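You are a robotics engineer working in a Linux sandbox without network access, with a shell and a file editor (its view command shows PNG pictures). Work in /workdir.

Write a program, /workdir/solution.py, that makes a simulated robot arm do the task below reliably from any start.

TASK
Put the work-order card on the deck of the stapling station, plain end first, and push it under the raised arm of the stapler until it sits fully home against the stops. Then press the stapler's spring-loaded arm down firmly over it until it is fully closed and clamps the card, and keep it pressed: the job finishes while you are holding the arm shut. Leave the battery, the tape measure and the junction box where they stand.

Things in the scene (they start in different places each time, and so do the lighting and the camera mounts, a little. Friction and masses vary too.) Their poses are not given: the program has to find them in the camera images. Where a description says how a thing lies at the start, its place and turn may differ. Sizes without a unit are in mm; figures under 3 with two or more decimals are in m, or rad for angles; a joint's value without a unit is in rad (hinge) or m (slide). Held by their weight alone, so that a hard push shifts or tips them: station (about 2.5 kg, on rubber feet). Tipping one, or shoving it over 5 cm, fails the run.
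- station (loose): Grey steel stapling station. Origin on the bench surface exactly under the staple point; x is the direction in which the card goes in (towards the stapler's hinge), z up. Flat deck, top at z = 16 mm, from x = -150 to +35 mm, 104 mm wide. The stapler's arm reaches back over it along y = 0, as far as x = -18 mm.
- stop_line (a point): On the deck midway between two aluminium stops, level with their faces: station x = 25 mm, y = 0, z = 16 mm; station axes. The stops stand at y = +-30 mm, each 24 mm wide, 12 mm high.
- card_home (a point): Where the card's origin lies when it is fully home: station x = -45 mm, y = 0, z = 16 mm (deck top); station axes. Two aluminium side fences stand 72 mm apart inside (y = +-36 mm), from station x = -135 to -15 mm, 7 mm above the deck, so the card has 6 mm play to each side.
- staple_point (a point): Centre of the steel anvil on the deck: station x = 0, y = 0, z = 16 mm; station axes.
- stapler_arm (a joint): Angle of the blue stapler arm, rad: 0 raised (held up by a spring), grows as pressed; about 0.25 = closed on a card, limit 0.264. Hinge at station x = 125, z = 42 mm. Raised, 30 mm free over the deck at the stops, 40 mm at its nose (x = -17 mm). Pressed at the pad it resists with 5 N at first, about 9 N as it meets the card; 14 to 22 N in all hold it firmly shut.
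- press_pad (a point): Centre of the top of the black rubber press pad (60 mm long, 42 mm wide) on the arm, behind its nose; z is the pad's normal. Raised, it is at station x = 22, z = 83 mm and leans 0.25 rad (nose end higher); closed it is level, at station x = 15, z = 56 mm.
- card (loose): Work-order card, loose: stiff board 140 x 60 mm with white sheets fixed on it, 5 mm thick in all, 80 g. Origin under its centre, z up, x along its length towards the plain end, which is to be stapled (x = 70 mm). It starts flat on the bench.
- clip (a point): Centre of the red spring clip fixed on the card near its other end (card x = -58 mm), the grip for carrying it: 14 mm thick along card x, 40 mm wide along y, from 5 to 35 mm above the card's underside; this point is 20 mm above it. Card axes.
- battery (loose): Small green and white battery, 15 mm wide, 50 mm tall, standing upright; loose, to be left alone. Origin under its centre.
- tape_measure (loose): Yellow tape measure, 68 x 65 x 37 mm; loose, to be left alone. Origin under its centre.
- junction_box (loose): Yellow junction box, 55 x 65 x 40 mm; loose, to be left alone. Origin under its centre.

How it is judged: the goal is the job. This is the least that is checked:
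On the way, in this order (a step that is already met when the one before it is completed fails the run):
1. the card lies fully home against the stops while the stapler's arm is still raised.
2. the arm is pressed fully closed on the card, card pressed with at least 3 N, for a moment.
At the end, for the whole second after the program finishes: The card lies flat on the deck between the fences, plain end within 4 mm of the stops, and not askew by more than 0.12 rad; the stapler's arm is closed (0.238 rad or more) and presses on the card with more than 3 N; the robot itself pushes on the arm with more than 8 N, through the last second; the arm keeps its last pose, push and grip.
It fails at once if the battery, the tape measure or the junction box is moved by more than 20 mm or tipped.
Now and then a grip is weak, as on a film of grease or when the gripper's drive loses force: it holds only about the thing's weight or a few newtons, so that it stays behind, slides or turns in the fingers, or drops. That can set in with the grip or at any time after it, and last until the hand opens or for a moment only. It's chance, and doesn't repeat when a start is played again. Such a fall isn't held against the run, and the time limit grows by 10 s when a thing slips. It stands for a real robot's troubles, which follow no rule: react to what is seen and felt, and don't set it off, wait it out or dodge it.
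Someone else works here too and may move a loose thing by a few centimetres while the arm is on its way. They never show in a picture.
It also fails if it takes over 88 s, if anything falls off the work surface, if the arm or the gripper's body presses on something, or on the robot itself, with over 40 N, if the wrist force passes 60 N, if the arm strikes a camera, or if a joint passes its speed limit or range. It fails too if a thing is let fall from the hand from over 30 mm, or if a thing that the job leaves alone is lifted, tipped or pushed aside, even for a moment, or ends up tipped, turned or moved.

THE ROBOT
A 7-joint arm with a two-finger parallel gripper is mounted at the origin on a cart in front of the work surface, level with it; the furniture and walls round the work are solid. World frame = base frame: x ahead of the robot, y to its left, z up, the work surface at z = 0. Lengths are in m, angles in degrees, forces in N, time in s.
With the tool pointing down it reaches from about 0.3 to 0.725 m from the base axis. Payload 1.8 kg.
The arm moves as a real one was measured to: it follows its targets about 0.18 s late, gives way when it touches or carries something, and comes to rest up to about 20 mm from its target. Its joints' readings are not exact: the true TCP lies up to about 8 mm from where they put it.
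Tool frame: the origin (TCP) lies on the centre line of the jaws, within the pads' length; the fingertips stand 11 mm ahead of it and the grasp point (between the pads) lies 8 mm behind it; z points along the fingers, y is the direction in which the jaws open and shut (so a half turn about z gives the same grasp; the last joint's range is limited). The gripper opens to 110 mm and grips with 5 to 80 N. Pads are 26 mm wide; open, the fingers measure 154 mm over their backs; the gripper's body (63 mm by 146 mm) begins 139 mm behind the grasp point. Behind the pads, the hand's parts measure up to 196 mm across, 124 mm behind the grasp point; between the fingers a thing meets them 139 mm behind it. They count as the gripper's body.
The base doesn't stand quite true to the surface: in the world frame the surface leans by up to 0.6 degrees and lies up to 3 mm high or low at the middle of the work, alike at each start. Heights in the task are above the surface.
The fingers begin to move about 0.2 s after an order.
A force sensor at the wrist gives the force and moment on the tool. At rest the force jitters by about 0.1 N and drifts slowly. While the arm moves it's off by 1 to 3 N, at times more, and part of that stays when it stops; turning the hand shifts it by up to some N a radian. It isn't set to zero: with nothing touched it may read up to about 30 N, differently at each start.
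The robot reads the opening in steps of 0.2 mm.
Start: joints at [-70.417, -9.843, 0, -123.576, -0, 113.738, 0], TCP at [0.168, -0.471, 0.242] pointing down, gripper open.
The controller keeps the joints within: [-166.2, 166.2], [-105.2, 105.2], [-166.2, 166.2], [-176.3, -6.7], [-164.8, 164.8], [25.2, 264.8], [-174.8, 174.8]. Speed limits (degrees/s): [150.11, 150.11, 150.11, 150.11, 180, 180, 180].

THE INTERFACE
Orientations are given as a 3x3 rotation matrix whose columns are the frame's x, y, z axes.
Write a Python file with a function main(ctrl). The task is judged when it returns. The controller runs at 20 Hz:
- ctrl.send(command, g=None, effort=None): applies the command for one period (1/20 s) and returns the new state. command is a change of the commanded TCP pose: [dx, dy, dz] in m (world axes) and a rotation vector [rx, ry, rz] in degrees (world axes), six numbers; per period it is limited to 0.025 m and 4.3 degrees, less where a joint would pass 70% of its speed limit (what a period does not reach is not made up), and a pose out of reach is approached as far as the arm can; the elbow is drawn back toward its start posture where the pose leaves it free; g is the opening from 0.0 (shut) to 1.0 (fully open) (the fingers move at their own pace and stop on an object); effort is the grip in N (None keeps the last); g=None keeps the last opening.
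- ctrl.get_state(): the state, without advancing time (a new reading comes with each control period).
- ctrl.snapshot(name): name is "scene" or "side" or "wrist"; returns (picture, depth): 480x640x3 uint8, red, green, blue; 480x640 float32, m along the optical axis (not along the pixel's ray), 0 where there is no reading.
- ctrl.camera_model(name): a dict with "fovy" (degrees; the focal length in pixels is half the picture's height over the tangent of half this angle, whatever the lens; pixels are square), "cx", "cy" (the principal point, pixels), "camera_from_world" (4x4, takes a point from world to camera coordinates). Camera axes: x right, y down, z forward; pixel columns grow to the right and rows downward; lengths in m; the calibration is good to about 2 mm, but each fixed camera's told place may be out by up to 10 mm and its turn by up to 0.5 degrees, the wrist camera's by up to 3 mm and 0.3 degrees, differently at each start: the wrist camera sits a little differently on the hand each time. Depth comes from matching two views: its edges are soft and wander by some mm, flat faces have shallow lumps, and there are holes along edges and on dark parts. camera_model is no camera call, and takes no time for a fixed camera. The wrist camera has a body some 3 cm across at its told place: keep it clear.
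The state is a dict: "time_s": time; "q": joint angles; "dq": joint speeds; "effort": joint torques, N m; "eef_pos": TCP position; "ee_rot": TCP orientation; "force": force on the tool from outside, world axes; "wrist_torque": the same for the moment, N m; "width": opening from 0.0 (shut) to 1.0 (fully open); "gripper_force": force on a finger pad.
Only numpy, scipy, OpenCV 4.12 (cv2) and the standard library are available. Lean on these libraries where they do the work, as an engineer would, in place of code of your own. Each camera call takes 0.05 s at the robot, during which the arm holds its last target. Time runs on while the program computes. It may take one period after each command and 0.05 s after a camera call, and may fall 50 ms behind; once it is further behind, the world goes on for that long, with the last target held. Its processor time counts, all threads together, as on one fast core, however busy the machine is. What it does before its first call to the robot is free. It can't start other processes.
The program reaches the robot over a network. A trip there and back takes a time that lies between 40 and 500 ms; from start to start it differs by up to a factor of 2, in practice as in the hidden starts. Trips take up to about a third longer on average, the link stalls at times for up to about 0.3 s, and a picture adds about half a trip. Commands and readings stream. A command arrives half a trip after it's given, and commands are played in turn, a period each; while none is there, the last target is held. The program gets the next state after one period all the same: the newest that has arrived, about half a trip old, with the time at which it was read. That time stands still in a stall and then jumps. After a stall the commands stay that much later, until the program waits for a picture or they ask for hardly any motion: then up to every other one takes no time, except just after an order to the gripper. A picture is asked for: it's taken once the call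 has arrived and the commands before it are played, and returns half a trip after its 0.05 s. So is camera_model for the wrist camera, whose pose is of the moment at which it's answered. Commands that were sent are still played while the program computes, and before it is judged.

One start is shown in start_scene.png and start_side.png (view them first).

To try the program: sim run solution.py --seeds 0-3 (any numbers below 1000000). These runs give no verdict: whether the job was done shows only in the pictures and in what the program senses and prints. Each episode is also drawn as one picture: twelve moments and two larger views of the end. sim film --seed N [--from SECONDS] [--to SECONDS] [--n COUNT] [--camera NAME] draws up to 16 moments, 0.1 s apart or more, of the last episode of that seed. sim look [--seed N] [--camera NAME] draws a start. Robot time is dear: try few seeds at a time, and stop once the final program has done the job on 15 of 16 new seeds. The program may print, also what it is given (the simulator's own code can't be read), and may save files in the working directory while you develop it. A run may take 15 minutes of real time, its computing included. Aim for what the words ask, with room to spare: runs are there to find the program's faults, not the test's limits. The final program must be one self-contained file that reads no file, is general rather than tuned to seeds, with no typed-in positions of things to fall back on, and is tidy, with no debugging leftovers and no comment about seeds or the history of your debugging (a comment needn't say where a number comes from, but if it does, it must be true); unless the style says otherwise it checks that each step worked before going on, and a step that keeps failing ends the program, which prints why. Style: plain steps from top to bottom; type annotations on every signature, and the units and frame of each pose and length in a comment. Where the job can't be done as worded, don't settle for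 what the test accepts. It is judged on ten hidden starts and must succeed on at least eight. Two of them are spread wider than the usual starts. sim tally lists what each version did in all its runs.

View /workdir/start_scene.png

View /workdir/start_side.png

```bash
cd /workdir; ls -la; sim --help; sim run --help; sim look --help; sim film --help; nproc; python3 -c "import sys,numpy,scipy,cv2;print(sys.version,numpy.__version__,scipy.__version__)"; python3 -c "import matplotlib"
```

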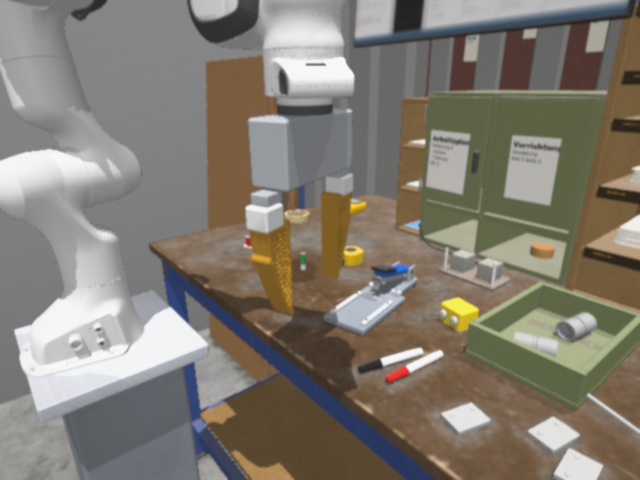

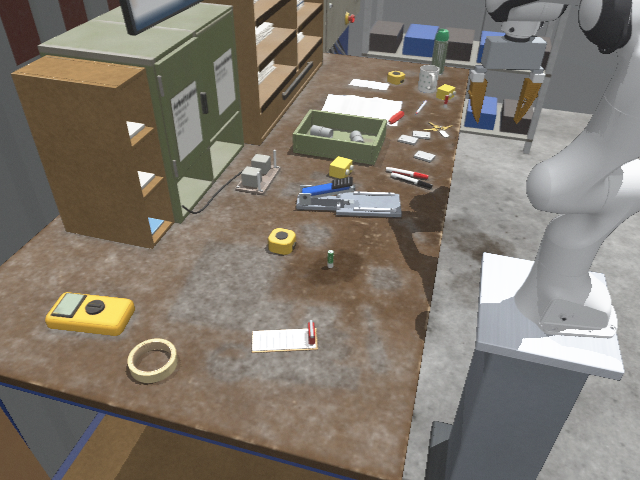

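```text
total 800
drwxr-xr-x  3 agent agent   4096 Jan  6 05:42 .
drwxr-xr-x 23 root  root    4096 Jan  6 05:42 ..
drwxr-xr-x  2 agent agent   4096 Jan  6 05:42 pics
-rw-r--r--  1 agent agent 333837 Jan  1  1970 start_scene.png
-rw-r--r--  1 agent agent 467472 Jan  1  1970 start_side.png
usage: sim [-h] {run,look,film,tally} ...

positional arguments:
  {run,look,film,tally}

options:
  -h, --help            show this help message and exit
usage: sim run [-h] [--seeds SEEDS] [--film] program

positional arguments:
  program

options:
  -h, --help     show this help message and exit
  --seeds SEEDS
  --film
usage: sim look [-h] [--seed SEED] [--camera CAMERA]

options:
  -h, --help       show this help message and exit
  --seed SEED
  --camera CAMERA
usage: sim film [-h] [--seed SEED] [--from START] [--to STOP] [--n N]
                [--camera CAMERA]

options:
  -h, --help       show this help message and exit
  --seed SEED
  --from START
  --to STOP
  --n N
  --camera CAMERA
4
3.13.15 (main, Aug  5 2026, 12:25:43) [GCC 15.3.0] 2.3.5 1.16.1
Traceback (most recent call last):
  File "<string>", line 1, in <module>
    import matplotlib
ModuleNotFoundError: No module named 'matplotlib'
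```

```bash
cd /workdir; for s in 1 2 3 4 5 6; do sim look --seed $s --camera side; done; sim look --seed 1 --camera wrist; sim look --seed 1; ls pics; sim tally
```

```text
picture: /workdir/pics/look_1.png
picture: /workdir/pics/look_2.png
picture: /workdir/pics/look_3.png
picture: /workdir/pics/look_4.png
picture: /workdir/pics/look_5.png
picture: /workdir/pics/look_6.png
picture: /workdir/pics/look_7.png
picture: /workdir/pics/look_8.png
look_1.png
look_2.png
look_3.png
look_4.png
look_5.png
look_6.png
look_7.png
look_8.png
no runs yet
```

```bash
cd /workdir; python3 -c "
import cv2,numpy as np
I=[cv2.imread(f'pics/look_{i}.png') for i in range(1,9)]
print([i.shape for i in I])
I=[cv2.resize(i,(640,480)) for i in I]
cv2.imwrite('m.png',np.vstack([np.hstack(I[0:3]),np.hstack(I[3:6]),np.hstack(I[6:8]+[I[0]*0])]))"
```

View /workdir/m.png

```text
[(480, 640, 3), (480, 640, 3), (480, 640, 3), (480, 640, 3), (480, 640, 3), (480, 640, 3), (480, 640, 3), (480, 640, 3)]
```

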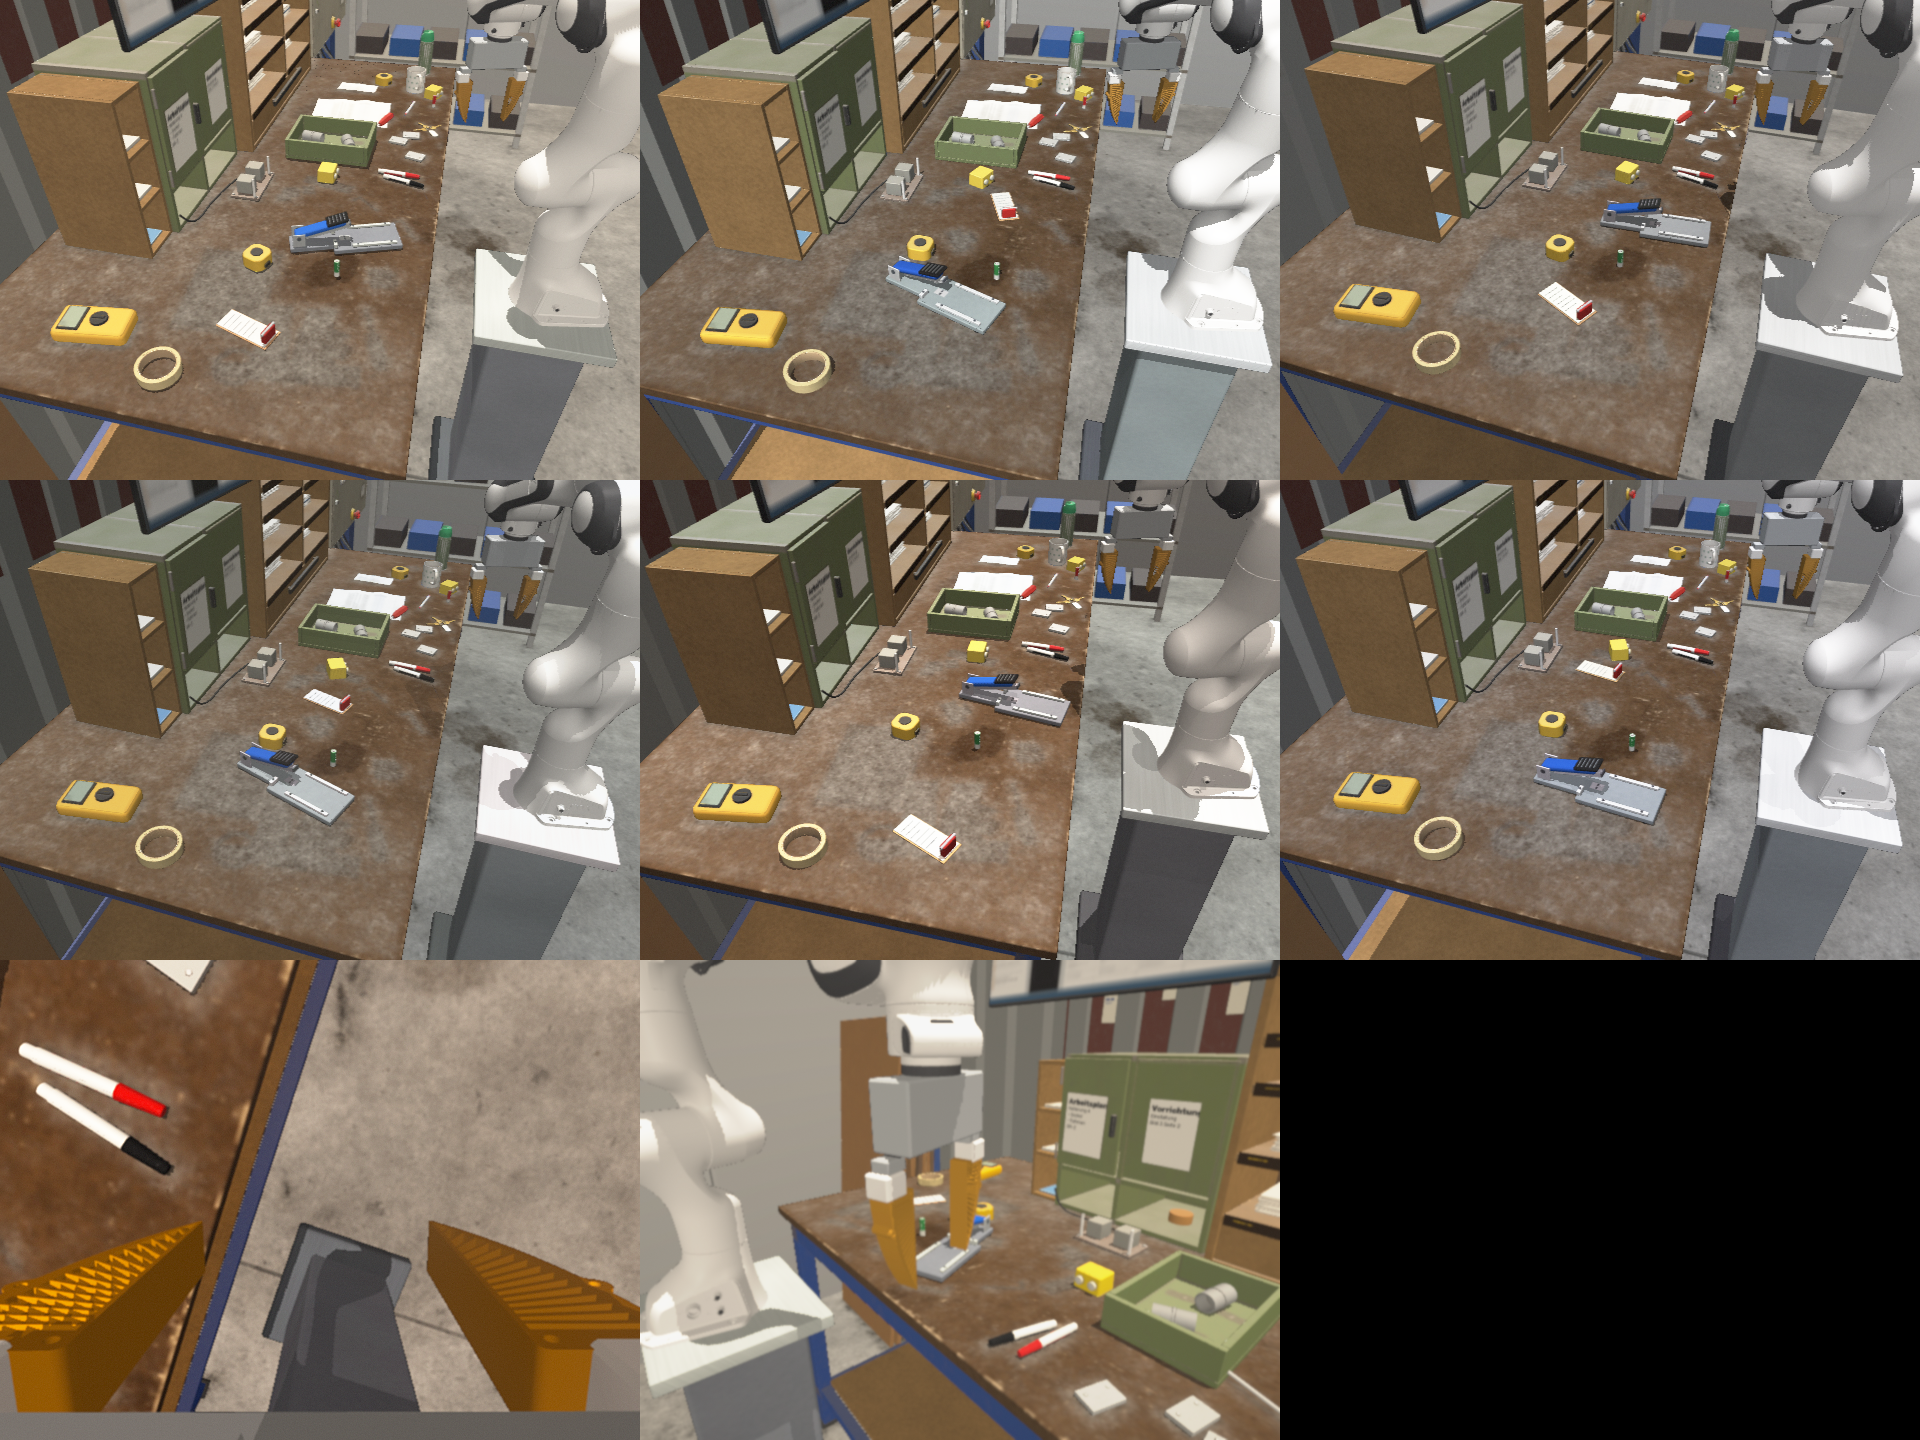

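```bash
mkdir -p /workdir/d; cd /workdir; cat > probe0.py <<'E'
import numpy as np, pickle, time
def main(ctrl):
    np.set_printoptions(precision=4,suppress=True)
    s=ctrl.get_state(); print(s)
    out={'s':s}
    for n in ('side','scene','wrist'):
        out[n]=(ctrl.snapshot(n),ctrl.camera_model(n)); print(n,out[n][1],ctrl.get_state()['time_s'])
    T=np.eye(4);T[:3,:3]=s['ee_rot'];T[:3,3]=s['eef_pos']
    print(np.linalg.inv(T)@np.linalg.inv(np.array(out['wrist'][1]['camera_from_world'])))
    pickle.dump(out,open('d/p0_%d.pkl'%(time.time()*1000%1e9),'wb'))
E
sim run probe0.py --seeds 1-2; ls d pics
```

```text
seed 1: ran (1.82 s)
  peaks (forces smoothed over 0.04 s; joint_speed as a share of its limit): {'wrist_N': 0.07, 'joint_speed': 0.0}
  printed:
    {'time_s': 0.0, 'q': array([ -70.4164,   -9.4788,    0.0001, -123.5443,    0.0002,  113.7594,
             -0.0002]), 'dq': array([-0.1204,  0.0315,  0.1566,  0.1547,  0.1047,  0.1093,  0.004 ]), 'effort': array([  0.0686, -28.1491,  -0.033 ,  25.6378,   0.7768,   2.7695,
            -0.034 ]), 'eef_pos': array([ 0.1675, -0.4709,  0.2392]), 'ee_rot': array([[ 0.3352, -0.9422, -0.0018],
           [-0.9421, -0.3352,  0.005 ],
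           [-0.0053, -0.    , -1.    ]]), 'force': array([  1.9006, -12.2557,  -5.5413]), 'wrist_torque': array([ 0.0301, -0.0147,  0.0238]), 'gripper_force': 0.0, 'width': 0.9995294117647059}
    side {'fovy': 48.058733878902174, 'cx': 323.7325011313096, 'cy': 232.53215390678534, 'camera_from_world': array([[-0.9733, -0.2296, -0.0017,  0.5151],
           [-0.1381,  0.5915, -0.7944,  0.1567],
           [ 0.1834, -0.7729, -0.6074,  1.2968],
           [ 0.    ,  0.    ,  0.    ,  1.    ]])} 0.1167
    scene {'fovy': 58.19683424320142, 'cx': 316.46877436162777, 'cy': 248.17104954660195, 'camera_from_world': array([[ 0.7778, -0.6284, -0.0027, -0.4582],
           [-0.2245, -0.2739, -0.9352,  0.1925],
           [ 0.587 ,  0.728 , -0.3541,  0.8609],
           [ 0.    ,  0.    ,  0.    ,  1.    ]])} 0.275
    wrist {'fovy': 54.54171163437929, 'cx': 329.04602233177116, 'cy': 241.1732125322537, 'camera_from_world': array([[-0.942 , -0.3356,  0.0005, -0.0062],
           [-0.3282,  0.9215,  0.2077,  0.4622],
           [-0.0702,  0.1955, -0.9782,  0.5569],
           [ 0.    ,  0.    ,  0.    ,  1.    ]])} 0.4917
    [[ 0.0004 -0.9793 -0.2025  0.0669]
     [ 1.      0.0003  0.0006  0.0057]
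     [-0.0005 -0.2025  0.9793 -0.2099]
     [ 0.      0.      0.      1.    ]]
seed 2: ran (2.12 s)
  peaks (forces smoothed over 0.04 s; joint_speed as a share of its limit): {'wrist_N': 0.07, 'joint_speed': 0.0}
  printed:
    {'time_s': 0.0, 'q': array([ -70.4157,   -9.4788,    0.0004, -123.5438,   -0.0003,  113.7598,
              0.0001]), 'dq': array([ 0.063 ,  0.0811,  0.0969, -0.0432,  0.0894,  0.0459, -0.0344]), 'effort': array([  0.0643, -28.1747,  -0.0746,  25.6043,   0.7596,   2.7607,
            -0.0637]), 'eef_pos': array([ 0.1675, -0.4709,  0.2393]), 'ee_rot': array([[ 0.3352, -0.9421, -0.0018],
           [-0.9421, -0.3352,  0.005 ],
           [-0.0053,  0.    , -1.    ]]), 'force': array([ -0.5008,  -4.6493, -18.4459]), 'wrist_torque': array([ 0.107 , -0.2746,  0.0648]), 'gripper_force': 0.0, 'width': 0.9995294117647059}
    side {'fovy': 48.058733878902174, 'cx': 323.7325011313096, 'cy': 232.53215390678534, 'camera_from_world': array([[-0.9684, -0.2487, -0.0206,  0.5558],
           [-0.1359,  0.5947, -0.7924,  0.15  ],
           [ 0.2093, -0.7645, -0.6097,  1.277 ],
           [ 0.    ,  0.    ,  0.    ,  1.    ]])} 0.2417
    scene {'fovy': 58.19683424320142, 'cx': 316.46877436162777, 'cy': 248.17104954660195, 'camera_from_world': array([[ 0.7805, -0.6252,  0.003 , -0.4497],
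           [-0.2228, -0.2826, -0.933 ,  0.1796],
           [ 0.5841,  0.7275, -0.3598,  0.891 ],
           [ 0.    ,  0.    ,  0.    ,  1.    ]])} 0.425
    wrist {'fovy': 54.54171163437929, 'cx': 329.04602233177116, 'cy': 241.1732125322537, 'camera_from_world': array([[-0.942 , -0.3356,  0.0005, -0.0062],
           [-0.3282,  0.9215,  0.2077,  0.4622],
           [-0.0702,  0.1955, -0.9782,  0.5569],
           [ 0.    ,  0.    ,  0.    ,  1.    ]])} 0.7667
    [[ 0.0004 -0.9793 -0.2025  0.0669]
     [ 1.      0.0003  0.0006  0.0057]
     [-0.0005 -0.2025  0.9793 -0.2099]
     [ 0.      0.      0.      1.    ]]
2 run
d:
p0_214227064.pkl
p0_214227158.pkl

pics:
look_1.png
look_2.png
look_3.png
look_4.png
look_5.png
look_6.png
look_7.png
look_8.png
```

```bash
cd /workdir; cat > viz.py <<'E'
import numpy as np, cv2, pickle, glob
np.set_printoptions(precision=4,suppress=True,linewidth=160)
def cloud(depth,m):
    f=240/np.tan(np.radians(m['fovy'])/2)
    v,u=np.mgrid[:480,:640]
    P=np.dstack([(u-m['cx'])/f*depth,(v-m['cy'])/f*depth,depth])
    W=np.linalg.inv(np.array(m['camera_from_world']))
    return P@W[:3,:3].T+W[:3,3]
def hcol(P,depth,lo=-0.01,hi=0.09):
    c=cv2.applyColorMap(np.clip((P[...,2]-lo)/(hi-lo)*255,0,255).astype(np.uint8),cv2.COLORMAP_TURBO)
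    c[depth==0]=0
    return c
E
python3 -c "
from viz import *
rows=[]
for fn in sorted(glob.glob('d/p0*')):
    o=pickle.load(open(fn,'rb'))
    (im,d),m=o['side']; P=cloud(d,m)
    print(np.linalg.inv(m['camera_from_world'])[:3,3],np.linalg.inv(o['scene'][1]['camera_from_world'])[:3,3])
    r=np.hstack([im[140:400,180:480,::-1],hcol(P,d)[140:400,180:480]])
    rows.append(cv2.resize(r,None,fx=3,fy=3,interpolation=cv2.INTER_NEAREST))
    for uv in [(337,270),(257,255),(328,172),(245,328),(365,235),(430,280),(420,380),(252,180),(330,150),(400,178),(157,368),(200,200),(95,325)]: print(uv,P[uv[1],uv[0]])
cv2.imwrite('m.png',np.vstack(rows))
"
```

View /workdir/m.png

```text
[0.2851 1.0279 0.913 ] [-0.1057 -0.862   0.4836]
(337, 270) [0.4882 0.0283 0.0146]
(257, 255) [0.6941 0.041  0.035 ]
(328, 172) [ 0.6091 -0.3972  0.0354]
(245, 328) [ 0.6536  0.2519 -0.002 ]
(365, 235) [ 0.4447 -0.1345  0.0112]
(430, 280) [0.2851 1.0279 0.913 ]
(420, 380) [0.2851 1.0279 0.913 ]
(252, 180) [ 0.8151 -0.2705  0.0534]
(330, 150) [ 0.6292 -0.5143  0.0485]
(400, 178) [ 0.3883 -0.4731 -0.0014]
(157, 368) [ 0.798   0.3979 -0.0062]
(200, 200) [ 0.9592 -0.1986  0.006 ]
(95, 325) [0.9641 0.3484 0.0329]
[0.2913 1.0253 0.9088] [-0.1295 -0.8786  0.4895]
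(337, 270) [ 0.5335  0.022  -0.0066]
(257, 255) [0.7503 0.0201 0.001 ]
(328, 172) [ 0.6736 -0.4432 -0.0088]
(245, 328) [ 0.6961  0.2542 -0.0165]
(365, 235) [ 0.4934 -0.1481 -0.0151]
(430, 280) [ 0.2997 -0.0031 -0.0148]
(420, 380) [ 0.2901  0.3066 -0.0149]
(252, 180) [ 0.8718 -0.2778  0.0346]
(330, 150) [ 0.6814 -0.5049  0.0383]
(400, 178) [ 0.4396 -0.459  -0.0099]
(157, 368) [ 0.8365  0.4081 -0.0123]
(200, 200) [ 1.0111 -0.1903 -0.0022]
(95, 325) [1.0038 0.3614 0.0299]
```

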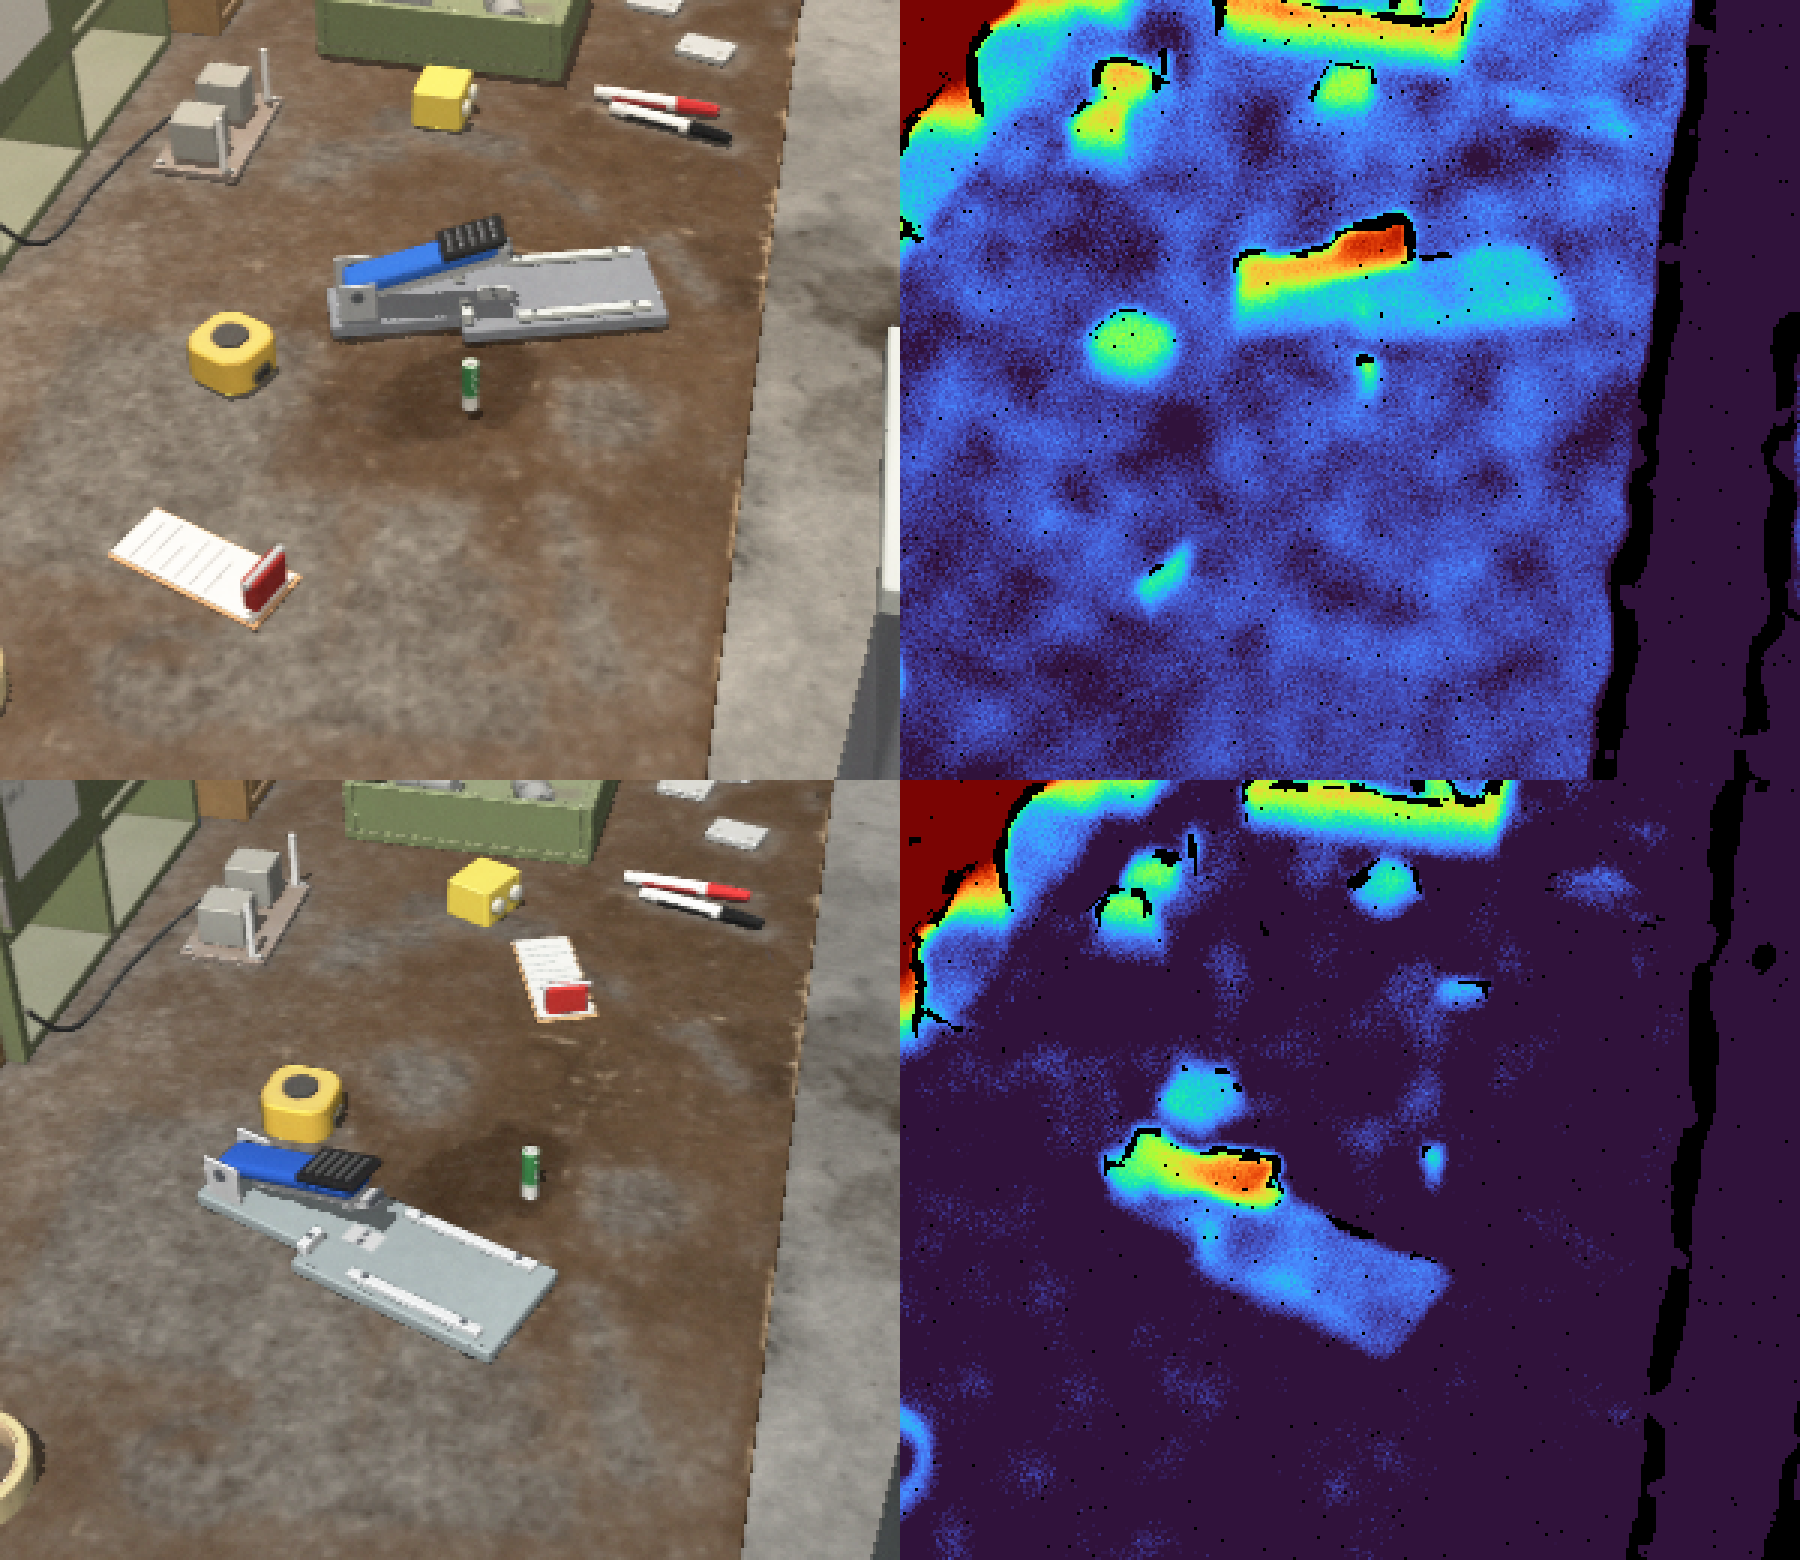

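```bash
cd /workdir; cat > probe1.py <<'E'
import numpy as np, pickle, time, cv2
from scipy.spatial.transform import Rotation as Rot
np.set_printoptions(precision=4,suppress=True,linewidth=160)
def cloud(depth,m):
    f=240/np.tan(np.radians(m['fovy'])/2)
    v,u=np.mgrid[:480,:640]
    P=np.dstack([(u-m['cx'])/f*depth,(v-m['cy'])/f*depth,depth])
    W=np.linalg.inv(np.array(m['camera_from_world']))
    return P@W[:3,:3].T+W[:3,3]
def down(yaw):
    c,s=np.cos(yaw),np.sin(yaw)
    return np.array([[c,s,0],[s,-c,0],[0,0,-1.]])
def main(ctrl):
    s=ctrl.get_state()
    cp=s['eef_pos'].copy(); cR=s['ee_rot'].copy()
    log=[];shots=[]
    def send(p,R,g=None,e=None):
        nonlocal cp,cR,s
        s=ctrl.send(np.r_[p-cp,Rot.from_matrix(R@cR.T).as_rotvec(degrees=True)],g,e)
        cp,cR=p.copy(),R.copy(); log.append((cp,cR,s))
    def move(p,R,v=0.3,w=60):
        p0,R0=cp.copy(),cR.copy(); rv=Rot.from_matrix(R@R0.T).as_rotvec()
        n=int(max(np.linalg.norm(p-p0)/v,np.degrees(np.linalg.norm(rv))/w,0.3)*1.5*20)
        for i in range(1,n+1):
            a=i/n;a=a*a*(3-2*a)
            send(p0+a*(p-p0),Rot.from_rotvec(a*rv).as_matrix()@R0)
    def wait(t,g=None):
        for i in range(int(t*20)): send(cp,cR,g)
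    def shot(tag):
        im,d=ctrl.snapshot('wrist');m=ctrl.camera_model('wrist');st=ctrl.get_state()
        shots.append((tag,im,d,m,st))
        print(tag,round(st['time_s'],2),'err',(st['eef_pos']-cp)*1e3,Rot.from_matrix(st['ee_rot']@cR.T).as_rotvec(degrees=True),'F',st['force'],st['q'].round())
    im,d=ctrl.snapshot('side');m=ctrl.camera_model('side');shots.append(('side',im,d,m,s))
    P=cloud(d,m);hsv=cv2.cvtColor(im,cv2.COLOR_RGB2HSV)
    roi=(d>0)&(P[...,0]>.3)&(P[...,0]<.85)&(abs(P[...,1])<.42)&(P[...,2]>-.03)&(P[...,2]<.1)
    def big(mk):
        n,l,st,_=cv2.connectedComponentsWithStats(mk.astype(np.uint8));return l==1+np.argmax(st[1:,4])
    blue=P[big(roi&(abs(hsv[...,0].astype(int)-110)<10)&(hsv[...,1]>140))].mean(0)
    red=P[big(roi&((hsv[...,0]<5)|(hsv[...,0]>172))&(hsv[...,1]>140))].mean(0)
    near=roi&(np.linalg.norm(P[...,:2]-red[:2],axis=2)<.14)&(hsv[...,1]<40)&(hsv[...,2]>200)
    w=P[big(near)].mean(0); cy=np.arctan2(*(w-red)[[1,0]])
    near=roi&(np.linalg.norm(P[...,:2]-blue[:2],axis=2)<.1)&(P[...,2]>.05)&(hsv[...,2]<70)
    pad=P[near].mean(0); sy=np.arctan2(*(blue-pad)[[1,0]])
    print(blue,red,w,pad,np.degrees([cy,sy]))
    R=down(cy-np.pi/2) if cy>-0.3 else down(cy+np.pi/2)
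    move(np.r_[.4,-.3,.22],down(-.5))
    move(np.r_[red[:2],.15],R);wait(1);shot('card15')
    move(np.r_[red[:2],.07],R);wait(1);shot('card07')
    for ax in range(3):
        for k in (1,1,1,-1,-1,-1):
            p=cp.copy();p[ax]+=k*.004;send(p,cR);wait(.7)
    move(np.r_[red[:2],.18],R)
    u=np.array([np.cos(sy),np.sin(sy)])
    R=down(sy-np.pi/2) if cy>-0.3 else down(sy+np.pi/2)
    move(np.r_[pad[:2]-u*.07,.17],R);wait(1);shot('st17')
    wait(1.5,14/110);shot('st17c')
    move(np.r_[pad[:2]-u*.175,.12],R);wait(1);shot('st12')
    move(np.r_[pad[:2]-u*.175,.07],R);wait(1);shot('st07')
    pickle.dump((log,shots),open('d/p1_%d.pkl'%(time.time()*1000%1e9),'wb'))
E
sim run probe1.py --seeds 1-2; ls d
```

```text
seed 1: ran (31.48 s, 0.06 s of it while the program computed)
  peaks (forces smoothed over 0.04 s; joint_speed as a share of its limit): {'wrist_N': 2.93, 'joint_speed': 0.33}
  printed:
    [ 0.5704 -0.0758  0.055 ] [0.5895 0.2741 0.0171] [ 0.6611  0.2476 -0.0009] [ 0.5162 -0.0958  0.0745] [-20.3466  20.2318]
    card15 5.8 err [ 3.1712 -1.5275 -5.8271] [ 0.1574 -0.9428 -0.6244] F [  1.3706 -10.1519  -5.1419] [  12.   21.   15. -100.   -6.  121.  -40.]
    card07 7.48 err [-1.8642 -3.5566 -7.1732] [-0.503   0.6395 -0.5625] F [  1.4809 -10.1476  -5.3748] [  18.   26.    8. -103.   -5.  128.  -41.]
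    st17 24.79 err [-0.5867 -0.8569 -2.0457] [ 0.1676  1.7542 -0.7076] F [  0.9502 -10.2389  -5.5331] [  -3.  -10.  -11. -135.   -3.  123. -122.]
    st17c 26.52 err [-1.3638 -2.5709 -1.613 ] [-0.2234  1.8034 -0.5335] F [  0.9379 -10.1387  -5.5219] [  -8.  -10.   -7. -135.   -2.  123. -123.]
    st12 28.45 err [-1.7963  0.3949 -1.4409] [ 0.5515  1.7504 -0.5836] F [  1.1277 -10.6224  -5.3837] [ -17.  -20.   -7. -153.   -4.  131. -131.]
    st07 30.15 err [-5.8522  1.2317 -2.809 ] [ 0.2527  1.6171 -0.3937] F [  0.4086 -10.5334  -5.0694] [ -19.  -15.   -5. -157.   -3.  141. -132.]
seed 2: ran (30.52 s, 0.05 s of it while the program computed)
  peaks (forces smoothed over 0.04 s; joint_speed as a share of its limit): {'wrist_N': 2.9, 'joint_speed': 0.31}; upsets: ['card was moved 19 mm at 2.6 s']
  printed:
    [0.6756 0.1083 0.044 ] [ 0.5013 -0.2298  0.0028] [ 0.5319 -0.2995 -0.0093] [0.6179 0.1289 0.0647] [-66.2988 -19.731 ]
    card15 4.32 err [-5.1168  4.942  -2.4333] [ 0.8407  0.2895 -0.951 ] F [ -0.5923  -4.2846 -17.8061] [ -34.    3.    9. -123.    0.  125.  -47.]
    card07 6.2 err [-2.6304  3.0704 -6.5114] [ 0.9442  0.6284 -0.485 ] F [ -0.5637  -4.082  -18.1501] [ -30.   11.    6. -126.   -1.  136.  -47.]
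    st17 23.43 err [-4.3965 -0.5064 -3.0367] [ 0.4394  0.2123 -0.9178] F [ -1.0917  -4.3574 -18.2712] [   5.    6.   11. -117.   -1.  122.  -54.]
    st17c 25.34 err [-3.7106 -2.182  -3.279 ] [ 0.0385  0.1138 -0.8019] F [ -0.9034  -4.6621 -18.1483] [   9.    6.    7. -117.   -1.  122.  -54.]
    st12 27.35 err [ 1.8899 -3.1149 -2.4407] [-0.4926  0.9655  0.8346] F [ -1.2726  -4.9262 -18.7647] [  16.   -2.    6. -134.    0.  131.  -49.]
    st07 29.17 err [-3.2144 -3.5032 -3.8838] [-0.0905  0.9921  0.8251] F [ -1.0202  -4.317  -18.052 ] [  18.    2.    4. -138.    0.  139.  -49.]
seed 1 drawn, picture: /workdir/pics/film_4_1.png
seed 2 drawn, picture: /workdir/pics/film_4_2.png
2 run
p0_214227064.pkl
p0_214227158.pkl
p1_214331037.pkl
p1_214331348.pkl
```

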